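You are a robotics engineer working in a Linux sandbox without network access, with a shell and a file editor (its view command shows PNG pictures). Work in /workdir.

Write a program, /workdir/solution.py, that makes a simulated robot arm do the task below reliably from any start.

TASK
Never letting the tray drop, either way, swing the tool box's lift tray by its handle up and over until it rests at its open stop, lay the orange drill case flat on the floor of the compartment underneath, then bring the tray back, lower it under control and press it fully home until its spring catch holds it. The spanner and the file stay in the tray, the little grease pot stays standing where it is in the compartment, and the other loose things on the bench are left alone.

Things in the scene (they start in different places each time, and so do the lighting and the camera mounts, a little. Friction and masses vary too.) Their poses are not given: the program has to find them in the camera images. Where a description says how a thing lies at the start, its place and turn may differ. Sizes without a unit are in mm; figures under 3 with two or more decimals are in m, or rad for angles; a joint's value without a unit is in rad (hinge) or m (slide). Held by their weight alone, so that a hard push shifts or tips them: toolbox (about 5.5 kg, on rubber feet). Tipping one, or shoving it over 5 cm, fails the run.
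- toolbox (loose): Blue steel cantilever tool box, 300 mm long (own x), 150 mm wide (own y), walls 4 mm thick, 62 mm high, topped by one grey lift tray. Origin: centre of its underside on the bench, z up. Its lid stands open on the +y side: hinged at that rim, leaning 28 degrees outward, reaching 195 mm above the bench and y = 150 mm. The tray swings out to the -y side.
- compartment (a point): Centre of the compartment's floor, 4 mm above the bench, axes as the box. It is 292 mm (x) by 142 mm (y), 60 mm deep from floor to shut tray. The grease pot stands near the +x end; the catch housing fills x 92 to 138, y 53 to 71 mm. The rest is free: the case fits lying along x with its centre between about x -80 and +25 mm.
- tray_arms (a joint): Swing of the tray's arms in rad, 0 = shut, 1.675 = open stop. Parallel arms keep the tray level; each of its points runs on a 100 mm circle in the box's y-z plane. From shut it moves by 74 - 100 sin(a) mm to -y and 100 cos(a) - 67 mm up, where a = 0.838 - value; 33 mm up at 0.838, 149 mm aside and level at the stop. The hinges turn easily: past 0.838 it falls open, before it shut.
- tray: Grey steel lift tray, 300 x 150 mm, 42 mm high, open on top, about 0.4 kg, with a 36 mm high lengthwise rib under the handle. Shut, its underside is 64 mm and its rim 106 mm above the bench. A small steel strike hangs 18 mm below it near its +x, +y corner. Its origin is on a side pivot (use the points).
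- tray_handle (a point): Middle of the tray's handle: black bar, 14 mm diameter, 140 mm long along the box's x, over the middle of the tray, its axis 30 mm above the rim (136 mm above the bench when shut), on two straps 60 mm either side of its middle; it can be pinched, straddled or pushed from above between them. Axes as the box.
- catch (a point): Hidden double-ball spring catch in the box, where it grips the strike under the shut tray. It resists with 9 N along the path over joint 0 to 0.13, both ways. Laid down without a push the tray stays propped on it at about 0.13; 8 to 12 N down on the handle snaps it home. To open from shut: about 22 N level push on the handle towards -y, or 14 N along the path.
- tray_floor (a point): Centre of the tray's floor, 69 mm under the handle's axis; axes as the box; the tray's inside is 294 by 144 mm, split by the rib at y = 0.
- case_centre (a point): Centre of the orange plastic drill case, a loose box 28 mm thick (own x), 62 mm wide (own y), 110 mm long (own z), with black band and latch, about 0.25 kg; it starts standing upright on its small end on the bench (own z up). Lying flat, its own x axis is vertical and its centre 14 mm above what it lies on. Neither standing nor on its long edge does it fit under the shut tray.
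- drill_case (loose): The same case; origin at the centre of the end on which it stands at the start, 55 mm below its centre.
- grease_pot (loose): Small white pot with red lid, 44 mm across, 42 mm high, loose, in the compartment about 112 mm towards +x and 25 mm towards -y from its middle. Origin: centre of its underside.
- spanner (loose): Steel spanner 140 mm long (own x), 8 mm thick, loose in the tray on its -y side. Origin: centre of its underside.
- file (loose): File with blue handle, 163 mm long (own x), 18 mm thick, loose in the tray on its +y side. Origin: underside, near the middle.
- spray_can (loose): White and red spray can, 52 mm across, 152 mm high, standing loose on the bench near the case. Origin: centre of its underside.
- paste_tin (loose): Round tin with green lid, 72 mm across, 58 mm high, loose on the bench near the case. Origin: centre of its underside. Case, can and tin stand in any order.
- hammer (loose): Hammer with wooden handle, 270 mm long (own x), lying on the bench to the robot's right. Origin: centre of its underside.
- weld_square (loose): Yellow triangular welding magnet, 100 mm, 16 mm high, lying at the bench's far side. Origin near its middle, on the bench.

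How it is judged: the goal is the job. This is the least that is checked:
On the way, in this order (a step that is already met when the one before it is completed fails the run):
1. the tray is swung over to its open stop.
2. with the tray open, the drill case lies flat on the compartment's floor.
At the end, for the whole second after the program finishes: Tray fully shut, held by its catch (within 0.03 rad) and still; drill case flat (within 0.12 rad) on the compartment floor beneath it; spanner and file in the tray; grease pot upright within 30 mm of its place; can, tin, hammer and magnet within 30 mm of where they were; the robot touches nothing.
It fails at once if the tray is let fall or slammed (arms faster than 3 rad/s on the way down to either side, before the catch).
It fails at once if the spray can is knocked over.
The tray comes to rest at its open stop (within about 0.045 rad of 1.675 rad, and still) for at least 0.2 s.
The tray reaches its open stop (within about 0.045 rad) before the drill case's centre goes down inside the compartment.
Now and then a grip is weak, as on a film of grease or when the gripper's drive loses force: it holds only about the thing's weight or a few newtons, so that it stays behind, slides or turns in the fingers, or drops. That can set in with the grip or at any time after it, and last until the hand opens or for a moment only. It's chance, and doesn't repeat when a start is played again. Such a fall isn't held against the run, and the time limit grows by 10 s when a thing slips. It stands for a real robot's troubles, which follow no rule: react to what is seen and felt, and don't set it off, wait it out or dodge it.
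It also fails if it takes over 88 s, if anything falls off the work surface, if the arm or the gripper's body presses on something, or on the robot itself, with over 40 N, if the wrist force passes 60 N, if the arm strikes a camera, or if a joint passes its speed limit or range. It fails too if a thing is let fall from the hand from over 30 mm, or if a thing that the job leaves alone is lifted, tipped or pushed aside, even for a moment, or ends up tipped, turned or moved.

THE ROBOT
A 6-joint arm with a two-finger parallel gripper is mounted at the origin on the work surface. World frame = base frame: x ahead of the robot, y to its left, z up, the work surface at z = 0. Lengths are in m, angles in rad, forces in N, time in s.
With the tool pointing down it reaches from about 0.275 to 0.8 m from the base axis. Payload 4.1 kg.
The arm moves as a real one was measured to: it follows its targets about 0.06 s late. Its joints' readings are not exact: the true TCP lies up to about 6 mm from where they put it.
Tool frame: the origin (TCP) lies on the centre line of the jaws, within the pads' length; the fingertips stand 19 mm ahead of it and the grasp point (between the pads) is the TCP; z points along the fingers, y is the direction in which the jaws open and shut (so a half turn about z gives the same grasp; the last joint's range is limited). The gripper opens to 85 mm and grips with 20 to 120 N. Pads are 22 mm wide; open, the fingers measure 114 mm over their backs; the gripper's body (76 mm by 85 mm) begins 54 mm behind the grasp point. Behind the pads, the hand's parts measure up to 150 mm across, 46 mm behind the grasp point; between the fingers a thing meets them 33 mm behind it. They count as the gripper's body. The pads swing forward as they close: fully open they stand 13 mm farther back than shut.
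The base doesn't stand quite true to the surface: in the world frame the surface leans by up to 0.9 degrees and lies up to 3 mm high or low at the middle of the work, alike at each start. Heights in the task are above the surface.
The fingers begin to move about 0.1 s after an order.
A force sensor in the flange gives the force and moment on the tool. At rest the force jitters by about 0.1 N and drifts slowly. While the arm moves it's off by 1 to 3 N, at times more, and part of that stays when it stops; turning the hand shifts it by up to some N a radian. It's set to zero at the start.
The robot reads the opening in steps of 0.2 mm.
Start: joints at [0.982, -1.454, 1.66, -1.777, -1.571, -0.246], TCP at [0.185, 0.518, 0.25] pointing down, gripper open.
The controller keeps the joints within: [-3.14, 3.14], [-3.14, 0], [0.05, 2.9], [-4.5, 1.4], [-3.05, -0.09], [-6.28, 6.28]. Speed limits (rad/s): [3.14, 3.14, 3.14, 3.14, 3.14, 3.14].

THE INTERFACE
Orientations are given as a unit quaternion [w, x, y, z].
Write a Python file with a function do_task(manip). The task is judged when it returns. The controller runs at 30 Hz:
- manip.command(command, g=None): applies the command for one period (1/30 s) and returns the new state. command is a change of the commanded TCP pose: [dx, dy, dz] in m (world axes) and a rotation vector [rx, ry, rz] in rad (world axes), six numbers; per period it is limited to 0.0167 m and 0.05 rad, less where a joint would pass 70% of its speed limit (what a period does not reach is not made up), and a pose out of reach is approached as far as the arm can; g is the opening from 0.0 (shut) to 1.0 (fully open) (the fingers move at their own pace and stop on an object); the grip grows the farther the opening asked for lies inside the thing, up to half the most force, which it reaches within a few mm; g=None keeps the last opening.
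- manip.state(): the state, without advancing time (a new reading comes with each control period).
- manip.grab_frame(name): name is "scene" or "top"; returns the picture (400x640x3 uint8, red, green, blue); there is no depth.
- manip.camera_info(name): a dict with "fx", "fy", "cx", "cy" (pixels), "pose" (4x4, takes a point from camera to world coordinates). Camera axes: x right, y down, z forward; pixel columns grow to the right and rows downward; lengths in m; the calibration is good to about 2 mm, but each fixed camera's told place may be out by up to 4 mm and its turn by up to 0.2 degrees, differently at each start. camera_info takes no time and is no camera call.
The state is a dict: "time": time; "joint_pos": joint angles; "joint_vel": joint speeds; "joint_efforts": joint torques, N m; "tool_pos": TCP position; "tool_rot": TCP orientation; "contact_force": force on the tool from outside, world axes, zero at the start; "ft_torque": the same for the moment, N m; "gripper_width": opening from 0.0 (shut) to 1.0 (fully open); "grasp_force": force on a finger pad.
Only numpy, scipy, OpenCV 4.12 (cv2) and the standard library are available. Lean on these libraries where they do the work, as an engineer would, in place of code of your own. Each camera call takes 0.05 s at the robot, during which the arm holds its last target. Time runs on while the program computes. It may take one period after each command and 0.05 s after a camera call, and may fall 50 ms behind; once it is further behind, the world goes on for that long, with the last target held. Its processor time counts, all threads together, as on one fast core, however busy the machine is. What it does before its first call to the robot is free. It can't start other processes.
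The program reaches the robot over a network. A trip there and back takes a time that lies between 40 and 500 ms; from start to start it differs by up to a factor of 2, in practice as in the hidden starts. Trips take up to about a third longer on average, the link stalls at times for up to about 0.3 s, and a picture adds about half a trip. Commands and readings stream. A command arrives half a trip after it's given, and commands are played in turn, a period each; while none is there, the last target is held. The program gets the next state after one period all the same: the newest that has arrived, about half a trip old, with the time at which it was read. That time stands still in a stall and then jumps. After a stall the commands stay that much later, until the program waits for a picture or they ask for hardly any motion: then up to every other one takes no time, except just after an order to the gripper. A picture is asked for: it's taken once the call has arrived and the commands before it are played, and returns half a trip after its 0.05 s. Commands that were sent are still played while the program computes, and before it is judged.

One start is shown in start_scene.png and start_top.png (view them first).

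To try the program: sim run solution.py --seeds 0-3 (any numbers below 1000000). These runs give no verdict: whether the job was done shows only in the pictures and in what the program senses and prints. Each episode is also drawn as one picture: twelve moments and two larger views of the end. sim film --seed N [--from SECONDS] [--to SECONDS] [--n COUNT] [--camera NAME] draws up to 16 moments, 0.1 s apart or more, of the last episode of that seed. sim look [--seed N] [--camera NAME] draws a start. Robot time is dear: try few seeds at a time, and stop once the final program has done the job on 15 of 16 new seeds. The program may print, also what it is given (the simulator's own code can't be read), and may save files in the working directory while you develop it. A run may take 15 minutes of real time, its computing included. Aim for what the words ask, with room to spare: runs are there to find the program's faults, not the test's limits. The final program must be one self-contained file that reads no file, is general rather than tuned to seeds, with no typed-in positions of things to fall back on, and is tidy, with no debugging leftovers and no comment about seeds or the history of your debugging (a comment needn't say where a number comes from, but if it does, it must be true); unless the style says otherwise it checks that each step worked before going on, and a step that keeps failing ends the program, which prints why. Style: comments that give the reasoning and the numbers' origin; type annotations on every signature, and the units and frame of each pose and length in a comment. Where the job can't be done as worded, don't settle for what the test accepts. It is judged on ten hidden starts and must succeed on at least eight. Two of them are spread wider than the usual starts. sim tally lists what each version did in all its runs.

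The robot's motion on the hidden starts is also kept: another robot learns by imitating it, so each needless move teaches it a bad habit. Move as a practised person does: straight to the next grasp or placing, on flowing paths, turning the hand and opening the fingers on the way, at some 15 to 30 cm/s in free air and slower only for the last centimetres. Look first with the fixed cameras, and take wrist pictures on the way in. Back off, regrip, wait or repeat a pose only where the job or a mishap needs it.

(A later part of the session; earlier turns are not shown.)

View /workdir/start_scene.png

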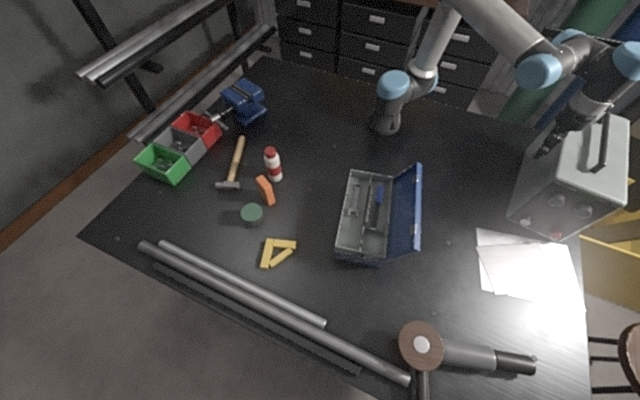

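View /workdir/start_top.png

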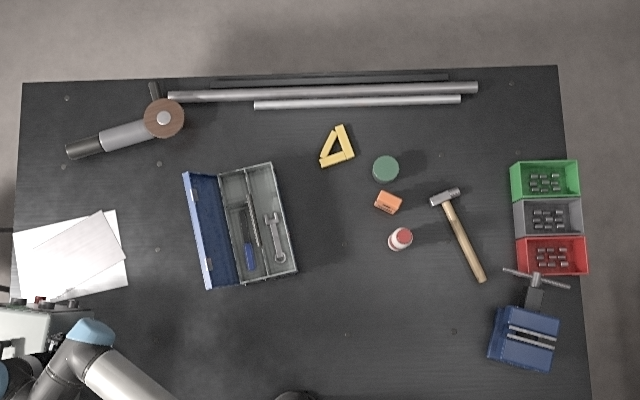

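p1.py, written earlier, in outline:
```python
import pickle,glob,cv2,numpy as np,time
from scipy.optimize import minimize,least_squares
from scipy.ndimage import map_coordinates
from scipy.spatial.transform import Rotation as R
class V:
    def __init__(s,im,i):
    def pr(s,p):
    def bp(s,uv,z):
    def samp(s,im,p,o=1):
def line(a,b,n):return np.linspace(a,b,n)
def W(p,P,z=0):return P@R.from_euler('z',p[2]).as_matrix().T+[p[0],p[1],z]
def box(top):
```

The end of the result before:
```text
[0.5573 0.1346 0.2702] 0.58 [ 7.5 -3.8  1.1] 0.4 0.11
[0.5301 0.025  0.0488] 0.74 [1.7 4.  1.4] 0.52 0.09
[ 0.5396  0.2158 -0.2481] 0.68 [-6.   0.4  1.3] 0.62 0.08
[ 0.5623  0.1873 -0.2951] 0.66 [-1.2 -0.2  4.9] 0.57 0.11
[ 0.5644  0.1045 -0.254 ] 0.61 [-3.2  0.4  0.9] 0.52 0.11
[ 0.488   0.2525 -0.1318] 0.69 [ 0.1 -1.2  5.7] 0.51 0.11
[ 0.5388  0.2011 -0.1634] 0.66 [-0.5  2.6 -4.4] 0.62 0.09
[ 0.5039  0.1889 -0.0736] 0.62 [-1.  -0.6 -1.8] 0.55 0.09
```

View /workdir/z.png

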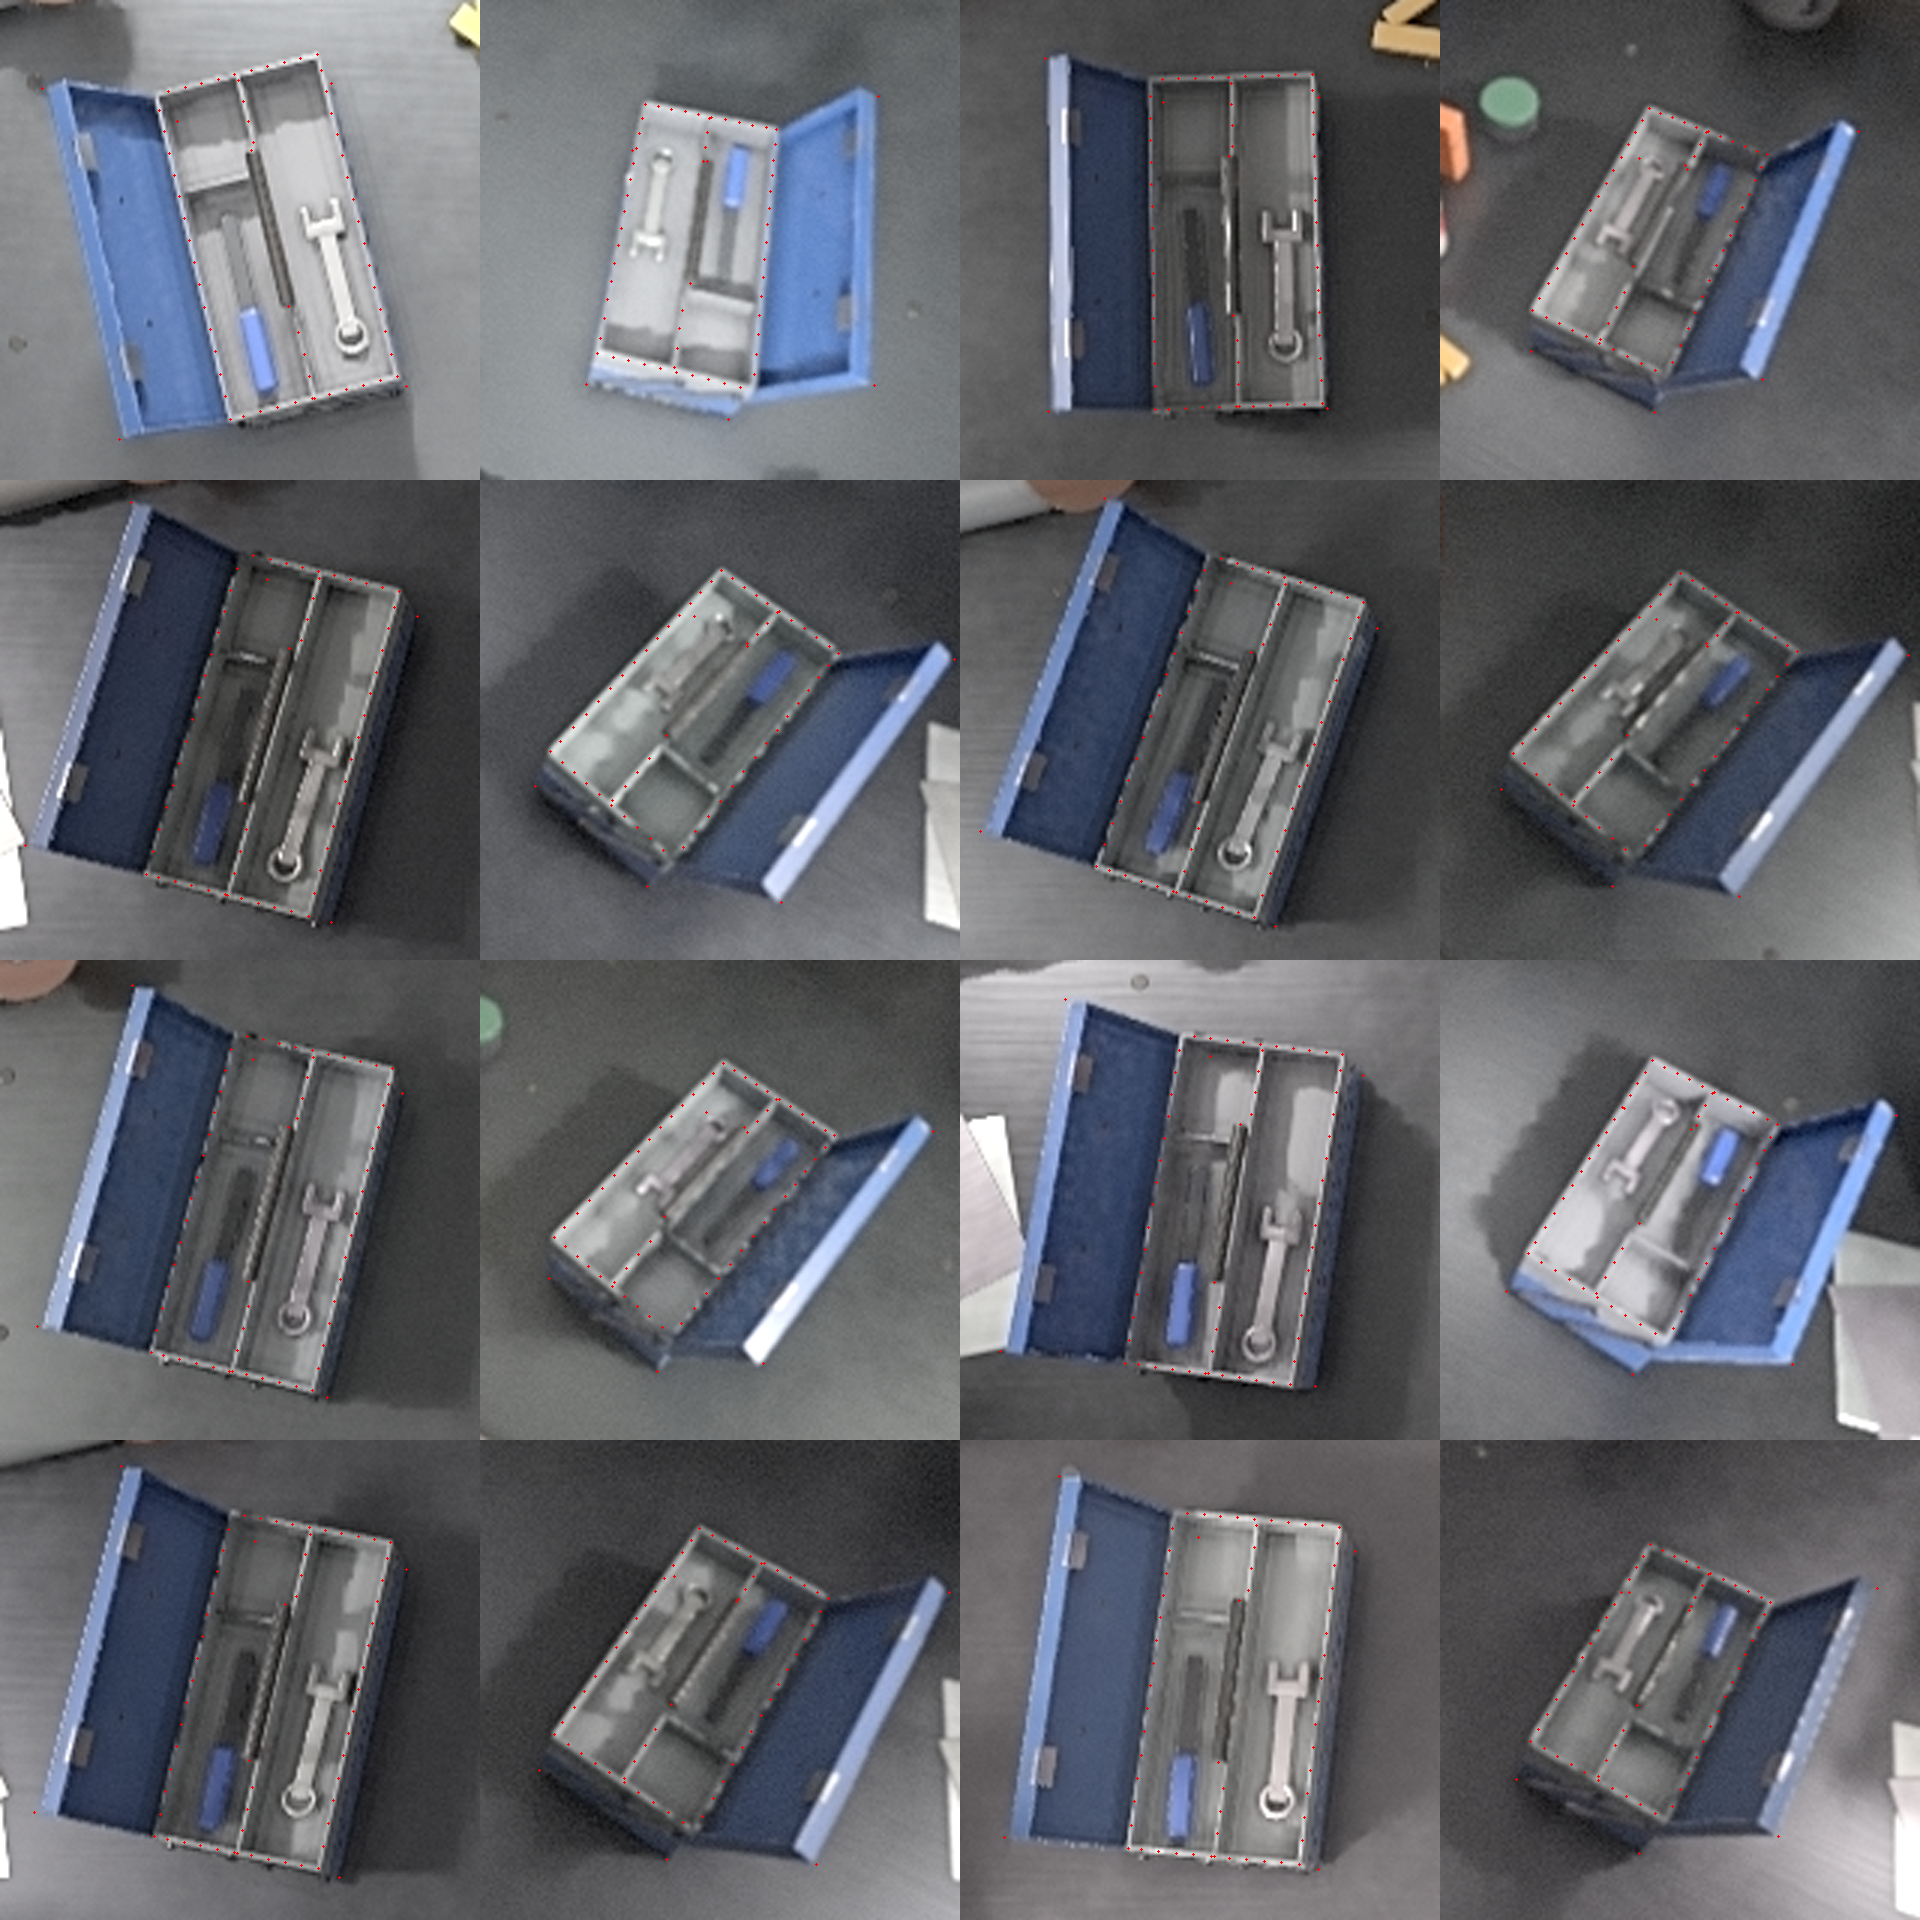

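```bash
cd /workdir; cat > p2.py <<'E'
from p1 import *
out=[]
for d in D:
    top=V(d['top'],d['top_i']);sc=V(d['scene'],d['scene_i'])
    for v in(top,sc):
        c=v.pr(np.array([.55,-.3,.05])).astype(int)
        out.append(cv2.resize(v.im[c[1]-60:c[1]+60,c[0]-60:c[0]+60,::-1],None,fx=4,fy=4,interpolation=cv2.INTER_CUBIC))
        h=v.hsv.astype(int);hh=(h[...,0]+90)%180-90
        for nm,m in(('o',(hh>=5)&(hh<30)&(h[...,1]>80)&(h[...,2]>70)),('r',(hh>-8)&(hh<5)&(h[...,1]>90)&(h[...,2]>60)),('g',(h[...,0]>50)&(h[...,0]<90)&(h[...,1]>50))):
            n,l,st,ce=cv2.connectedComponentsWithStats(cv2.erode(m.astype(np.uint8),np.ones((2,2))))
            print(nm,end=' ')
            for k in range(1,n):
                if st[k,4]>25 and np.abs(ce[k]-c).max()<110:print(st[k,4],ce[k].astype(int),[int(np.median(x[l==k])) for x in(hh,h[...,1],h[...,2])],end=' | ')
            print()
    print()
cv2.imwrite('z.png',np.vstack([np.hstack(out[i:i+4]) for i in range(0,16,4)]))
E
python3 p2.py
```

View /workdir/z.png

```text
o 223 [374 224] [11, 99, 254] | 
r 93 [386 170] [1, 111, 228] | 
g 
o 350 [287 172] [12, 106, 253] | 56 [289 259] [26, 105, 170] | 
r 884 [218 114] [0, 143, 229] | 42 [256 182] [1, 103, 246] | 29 [262 201] [1, 118, 204] | 
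g 1434 [182 150] [64, 91, 183] | 72 [258 165] [69, 54, 198] | 

o 715 [338 134] [18, 103, 201] | 280 [381 214] [9, 112, 195] | 
r 111 [365 170] [1, 119, 162] | 
g 
o 471 [288 176] [9, 123, 160] | 697 [274 250] [18, 102, 243] | 
r 980 [222 121] [0, 146, 160] | 94 [277 189] [1, 121, 208] | 39 [281 209] [1, 122, 180] | 
g 1599 [186 156] [64, 94, 134] | 86 [311 164] [71, 58, 164] | 

o 719 [355 151] [17, 106, 193] | 401 [379 190] [10, 115, 175] | 
r 128 [374 238] [1, 128, 159] | 
g 
o 242 [277 191] [11, 108, 244] | 555 [271 234] [18, 99, 245] | 
r 924 [214 114] [0, 144, 168] | 63 [301 151] [1, 118, 220] | 47 [303 171] [1, 132, 191] | 
g 1454 [178 150] [64, 89, 130] | 

o 617 [340 150] [22, 97, 210] | 274 [343 251] [10, 108, 206] | 
r 109 [383 186] [1, 116, 159] | 
g 
o 417 [317 170] [10, 124, 120] | 630 [275 245] [22, 96, 195] | 
r 970 [209 122] [1, 145, 122] | 73 [265 180] [1, 118, 145] | 45 [270 199] [2, 127, 109] | 
g 1429 [173 158] [62, 89, 92] | 66 [264 166] [68, 55, 110] | 

o 706 [338 145] [19, 98, 211] | 364 [400 196] [8, 113, 192] | 
r 117 [396 220] [1, 121, 183] | 
g 
o 39 [234 155] [12, 93, 114] | 478 [254 193] [9, 117, 173] | 783 [265 258] [20, 103, 227] | 
r 960 [212 131] [0, 145, 158] | 98 [267 166] [1, 122, 194] | 81 [271 185] [2, 131, 174] | 
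g 1408 [176 165] [63, 88, 128] | 67 [297 173] [68, 54, 159] | 

o 548 [343 142] [22, 95, 251] | 370 [450 228] [8, 113, 220] | 
r 94 [370 164] [1, 110, 195] | 
g 152 [377 232] [69, 51, 166] | 
o 426 [247 152] [10, 109, 219] | 171 [270 246] [25, 103, 197] | 
r 945 [220 122] [0, 145, 220] | 91 [266 192] [1, 113, 233] | 33 [272 212] [2, 123, 203] | 
g 1609 [184 157] [65, 93, 178] | 114 [291 170] [72, 60, 200] | 

o 616 [337 143] [19, 99, 209] | 328 [363 172] [10, 113, 199] | 
r 121 [381 238] [1, 124, 180] | 
g 
o 457 [279 211] [10, 123, 151] | 739 [281 255] [19, 101, 202] | 
r 1034 [212 117] [1, 150, 137] | 91 [295 151] [1, 122, 171] | 56 [298 171] [1, 133, 132] | 
g 1568 [176 154] [64, 95, 110] | 

o 650 [331 153] [19, 96, 244] | 317 [345 228] [10, 107, 234] | 
r 104 [370 192] [2, 111, 206] | 
g 
o 367 [301 185] [10, 124, 112] | 684 [276 249] [19, 102, 193] | 
r 800 [213 122] [0, 157, 115] | 76 [271 182] [1, 116, 151] | 48 [275 201] [1, 135, 75] | 
g 1523 [177 158] [64, 94, 92] | 82 [252 182] [69, 55, 120] |
```

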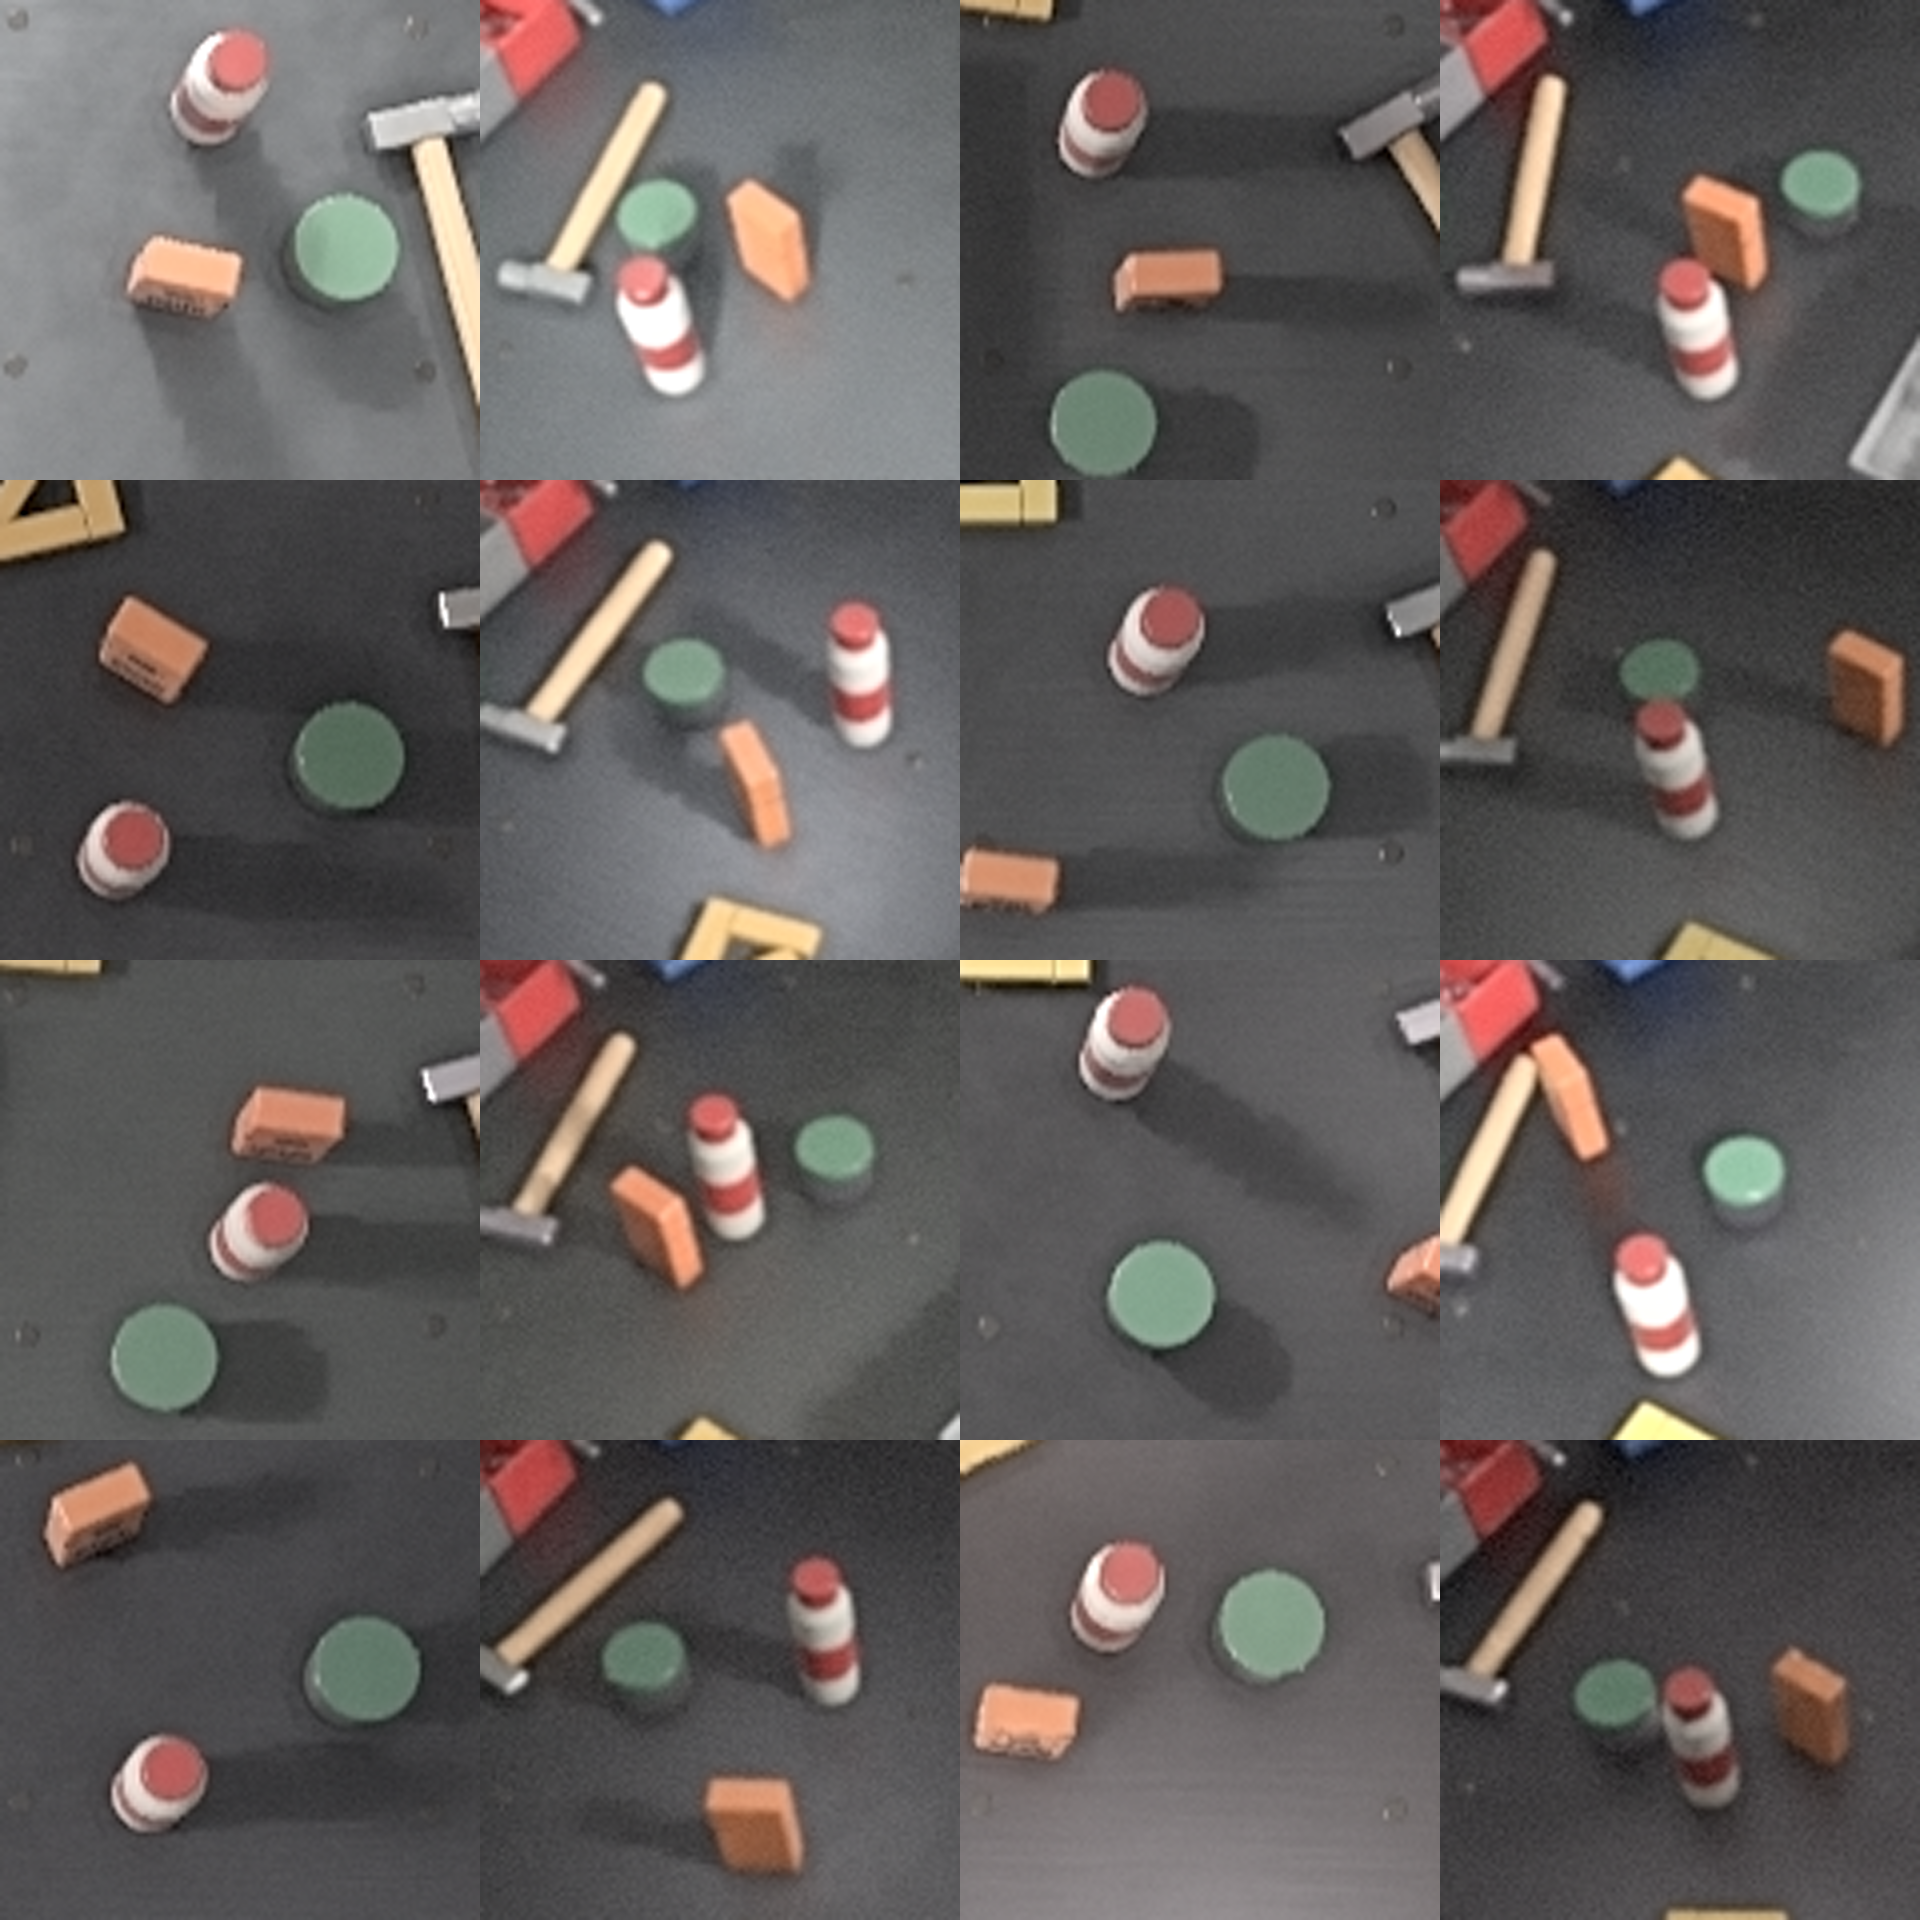

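```bash
cd /workdir; cat > p3.py <<'E'
from p1 import *
import itertools
C=np.array(list(itertools.product([-.014,.014],[-.031,.031],[-.055,.055])))
A=np.linspace(0,2*np.pi,32,endpoint=False);N=np.stack([np.cos(A),np.sin(A)])
def blobs(v,lo,hi,amin):
    m=cv2.inRange(v.hsv,lo,hi);m=cv2.morphologyEx(m,cv2.MORPH_OPEN,np.ones((3,3)))
    m=cv2.morphologyEx(m,cv2.MORPH_CLOSE,np.ones((3,3)))
    return [c[:,0].astype(float) for c in cv2.findContours(m,cv2.RETR_EXTERNAL,cv2.CHAIN_APPROX_NONE)[0] if cv2.contourArea(c)>amin]
out=[]
for d in D:
    top=V(d['top'],d['top_i']);sc=V(d['scene'],d['scene_i'])
    c0=np.array([.55,-.3,.05]);P=[]
    for v in(top,sc):
        bs=blobs(v,(5,88,50),(14,255,255),60);print([(int(cv2.contourArea(b.astype(np.float32))),b.mean(0).astype(int).tolist()) for b in bs])
        b=min(bs,key=lambda b:np.linalg.norm(b.mean(0)-v.pr(c0)));h=(b@N).max(0)
        c=v.bp(b.mean(0)[None],.055)[0]
        r=min((least_squares(lambda p:(v.pr(W(p,C,.055))@N).max(0)+p[3]-h,[c[0],c[1],a,0],x_scale=[.003,.003,.1,1],loss='cauchy',f_scale=.7) for a in(-1,0,1)),key=lambda r:r.cost)
        P.append(r.x);print('   ',r.x.round(4),round(r.cost,2))
        c=b.mean(0).astype(int);im=cv2.resize(v.im[c[1]-30:c[1]+30,c[0]-30:c[0]+30,::-1],None,fx=6,fy=6,interpolation=cv2.INTER_CUBIC)
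        f=lambda u:((u-c+30.5)*6-.5).round().astype(np.int32)
        cv2.polylines(im,[cv2.convexHull(f(v.pr(W(r.x,C,.055))))],True,(255,255,0));
        for u in f(b):cv2.circle(im,tuple(u),1,(0,255,0),-1)
        out.append(im)
    print('diff',((P[1]-P[0])*1000).round(1))
cv2.imwrite('z.png',np.vstack([np.hstack(out[i:i+4]) for i in range(0,16,4)]))
E
python3 p3.py
```

View /workdir/z.png

```text
[(198, [373, 223])]
    [ 0.5235 -0.2595 -0.2819 -3.9087] 5.04
[(306, [287, 172])]
    [ 0.5341 -0.2548 -0.0502 -1.9355] 2.7
diff [  10.5    4.7  231.7 1973.2]
[(280, [381, 213])]
    [ 0.5245 -0.2772 -0.078  -1.7694] 3.4
[(458, [287, 176]), (170, [445, 2])]
    [ 0.5224 -0.2667  0.0126  0.4513] 3.61
diff [-2.1000e+00  1.0500e+01  9.0600e+01  2.2207e+03]
[(392, [379, 190])]
    [ 0.599  -0.2383  2.4874 -1.2878] 9.12
[(222, [276, 191])]
    [ 0.5968 -0.2305 -0.526  -2.3053] 4.32
diff [-2.2000e+00  7.8000e+00 -3.0133e+03 -1.0175e+03]
[(254, [343, 251])]
    [ 0.4409 -0.1691 -0.0922 -1.5704] 4.56
[(437, [316, 169]), (137, [537, 4])]
    [ 0.4372 -0.1656 -0.129   0.0873] 3.31
diff [  -3.8    3.5  -36.8 1657.7]
[(314, [400, 196])]
    [ 0.6056 -0.3364 -0.0858 -1.8292] 4.46
[(467, [254, 192]), (1857, [67, 193]), (735, [403, 7])]
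    [ 0.6003 -0.3323 -0.0775  0.9297] 3.89
diff [  -5.3    4.1    8.3 2758.9]
[(339, [449, 228])]
    [ 0.4935 -0.4702 -0.461  -1.8259] 5.53
[(402, [248, 151]), (139, [441, 3])]
    [ 0.5003 -0.4678 -0.4465  1.4449] 2.16
diff [6.8000e+00 2.3000e+00 1.4500e+01 3.2708e+03]
[(312, [362, 172])]
    [ 0.6676 -0.2006  0.3122 -2.0604] 4.8
[(423, [278, 211])]
    [ 0.6634 -0.1971  0.4342 -1.2269] 3.45
diff [ -4.1   3.6 122.  833.5]
[(273, [345, 227])]
    [ 0.5235 -0.181  -0.0916 -2.4048] 5.37
[(361, [301, 185])]
    [ 0.5237 -0.1781 -0.1176 -0.8832] 3.7
diff [ 2.0000e-01  3.0000e+00 -2.6000e+01  1.5216e+03]
```

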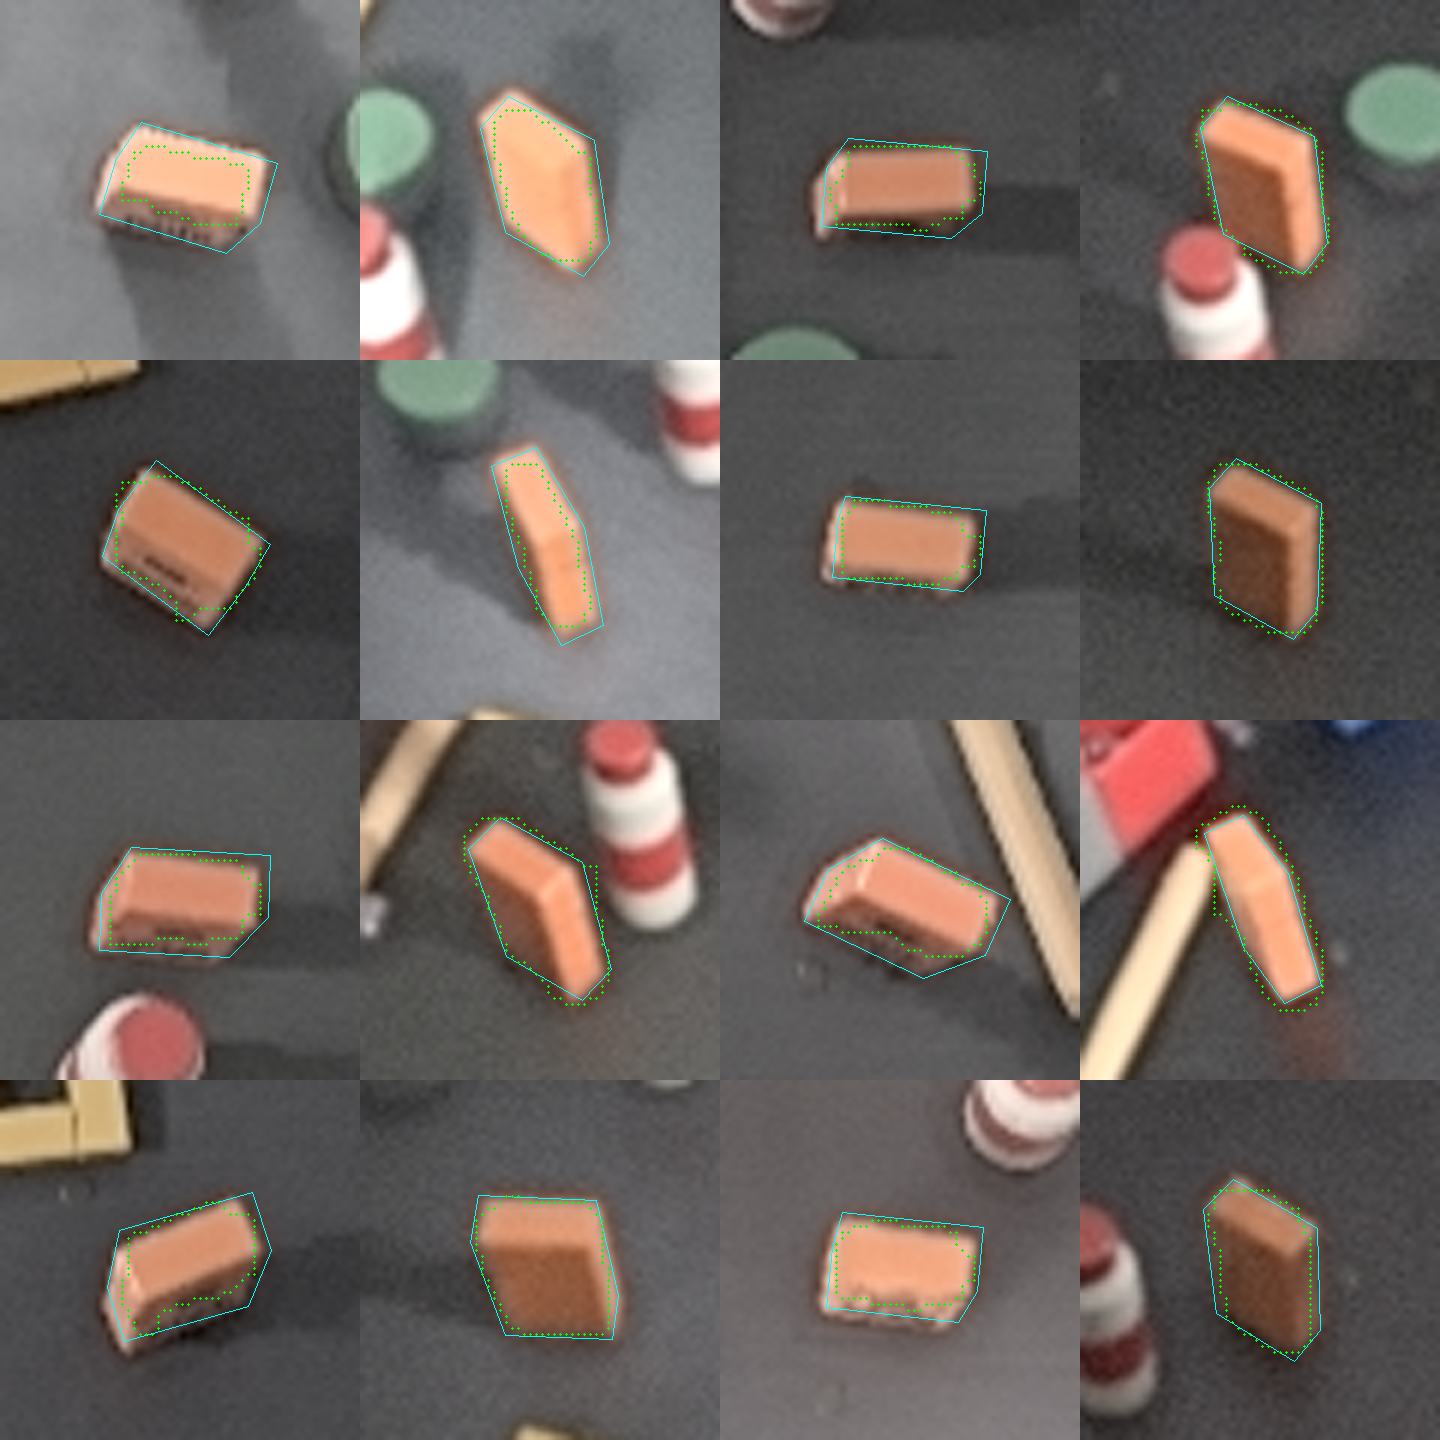

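```bash
cd /workdir; cat > p4.py <<'E'
from p1 import *
import itertools
H=np.array([.014,.031,.055])
C=np.array(list(itertools.product([-1,1],repeat=3)))*H
A=np.linspace(0,2*np.pi,32,endpoint=False);N=np.stack([np.cos(A),np.sin(A)])
def blobs(v,lo,hi,amin):
    m=cv2.inRange(v.hsv,lo,hi);m=cv2.morphologyEx(m,cv2.MORPH_OPEN,np.ones((3,3)))
    m=cv2.morphologyEx(m,cv2.MORPH_CLOSE,np.ones((3,3)))
    return [c[:,0].astype(float) for c in cv2.findContours(m,cv2.RETR_EXTERNAL,cv2.CHAIN_APPROX_NONE)[0] if cv2.contourArea(c)>amin]
def edges(v,c,Rm,shift):
    uv=v.pr(C@Rm.T+c)+shift;h=cv2.convexHull(uv.astype(np.float32),returnPoints=False)[:,0]
    P=[];NN=[]
    for a,b in zip(h,np.roll(h,-1)):
        e=uv[b]-uv[a];L=np.linalg.norm(e)
        if L<3:continue
        t=np.linspace(1.2/L,1-1.2/L,int(L))[:,None]
        P.append(C[a]+t*(C[b]-C[a]));NN.append(np.tile([e[1]/L,-e[0]/L],(len(t),1)))
    P=np.vstack(P);NN=np.vstack(NN);u=v.pr(P@Rm.T+c)+shift
    s=np.arange(-3,3.01,.25);g=u[:,None]+s[:,None]*NN[:,None]
    I=map_coordinates(v.red,[g[...,1],g[...,0]],order=1,mode='nearest')
    dr=I[:,:-4]-I[:,4:];k=dr.argmax(1);ok=(dr.max(1)>.1)&(k>0)&(k<dr.shape[1]-1)
    return P[ok],NN[ok],((u*NN).sum(1)+s[k+2])[ok],len(P)
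out=[]
for d in D:
    top=V(d['top'],d['top_i']);sc=V(d['scene'],d['scene_i'])
    c0=np.array([.55,-.3,.05]);P=[]
    for v in(top,sc):
        v.red=np.log(cv2.GaussianBlur(v.im[...,0].astype(np.float32),(0,0),.6)+30)
        bs=blobs(v,(5,75,50),(14,255,255),60)
        b=min(bs,key=lambda b:np.linalg.norm(b.mean(0)-v.pr(c0)));h=(b@N).max(0)
        c=v.bp(b.mean(0)[None],.055)[0]
        r=min((least_squares(lambda p:(v.pr(W(p,C,.055))@N).max(0)+p[3]-h,[c[0],c[1],a,0],x_scale=[.003,.003,.1,1],loss='cauchy',f_scale=.7) for a in(-1,0,1)),key=lambda r:r.cost)
        p=r.x[:3]
        for it in range(4):
            E=edges(v,np.array([p[0],p[1],.055]),R.from_euler('z',p[2]).as_matrix(),0)
            r=least_squares(lambda p:(v.pr(W(p,E[0],.055))*E[1]).sum(1)-E[2],p,x_scale=[.003,.003,.1],loss='cauchy',f_scale=.6);p=r.x
        P.append(r.x);print('   ',r.x.round(4),(abs(r.fun)<.8).sum()/E[3])
        c=b.mean(0).astype(int);im=cv2.resize(v.im[c[1]-30:c[1]+30,c[0]-30:c[0]+30,::-1],None,fx=6,fy=6,interpolation=cv2.INTER_CUBIC)
        f=lambda u:((u-c+30.5)*6-.5).round().astype(np.int32)
        cv2.polylines(im,[cv2.convexHull(f(v.pr(W(r.x,C,.055))))],True,(255,255,0));
        out.append(im)
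    print('diff',((P[1]-P[0])*1000).round(1))
cv2.imwrite('z.png',np.vstack([np.hstack(out[i:i+4]) for i in range(0,16,4)]))
E
python3 p4.py
```

View /workdir/z.png

```text
    [ 0.5246 -0.2559 -0.2035] 0.8589743589743589
    [ 0.5313 -0.2597 -0.1765] 1.0
diff [ 6.7 -3.8 27. ]
    [ 0.5224 -0.2726  0.0408] 0.6933333333333334
    [ 0.5232 -0.2677  0.09  ] 0.8974358974358975
diff [ 0.8  4.9 49.1]
    [ 0.5984 -0.2359 -0.5663] 1.0
    [ 0.5927 -0.2333 -0.6313] 0.7272727272727273
diff [ -5.7   2.6 -65. ]
    [ 0.4395 -0.1649 -0.1164] 0.8285714285714286
    [ 0.4379 -0.1656 -0.0593] 0.8701298701298701
diff [-1.6 -0.7 57.1]
    [ 0.6031 -0.3318 -0.1487] 0.8875
    [ 0.6014 -0.3347 -0.1438] 0.8987341772151899
diff [-1.7 -3.   4.9]
    [ 0.4947 -0.4672 -0.4578] 0.8674698795180723
    [ 0.5088 -0.4541  2.1954] 0.40540540540540543
diff [  14.2   13.1 2653.1]
    [ 0.6634 -0.1972  0.4416] 0.95
    [ 0.6626 -0.1945  0.463 ] 0.8414634146341463
diff [-0.8  2.7 21.4]
    [ 0.5203 -0.1779 -0.1232] 0.9466666666666667
    [ 0.52   -0.1795 -0.1571] 0.782051282051282
diff [ -0.3  -1.6 -33.9]
```

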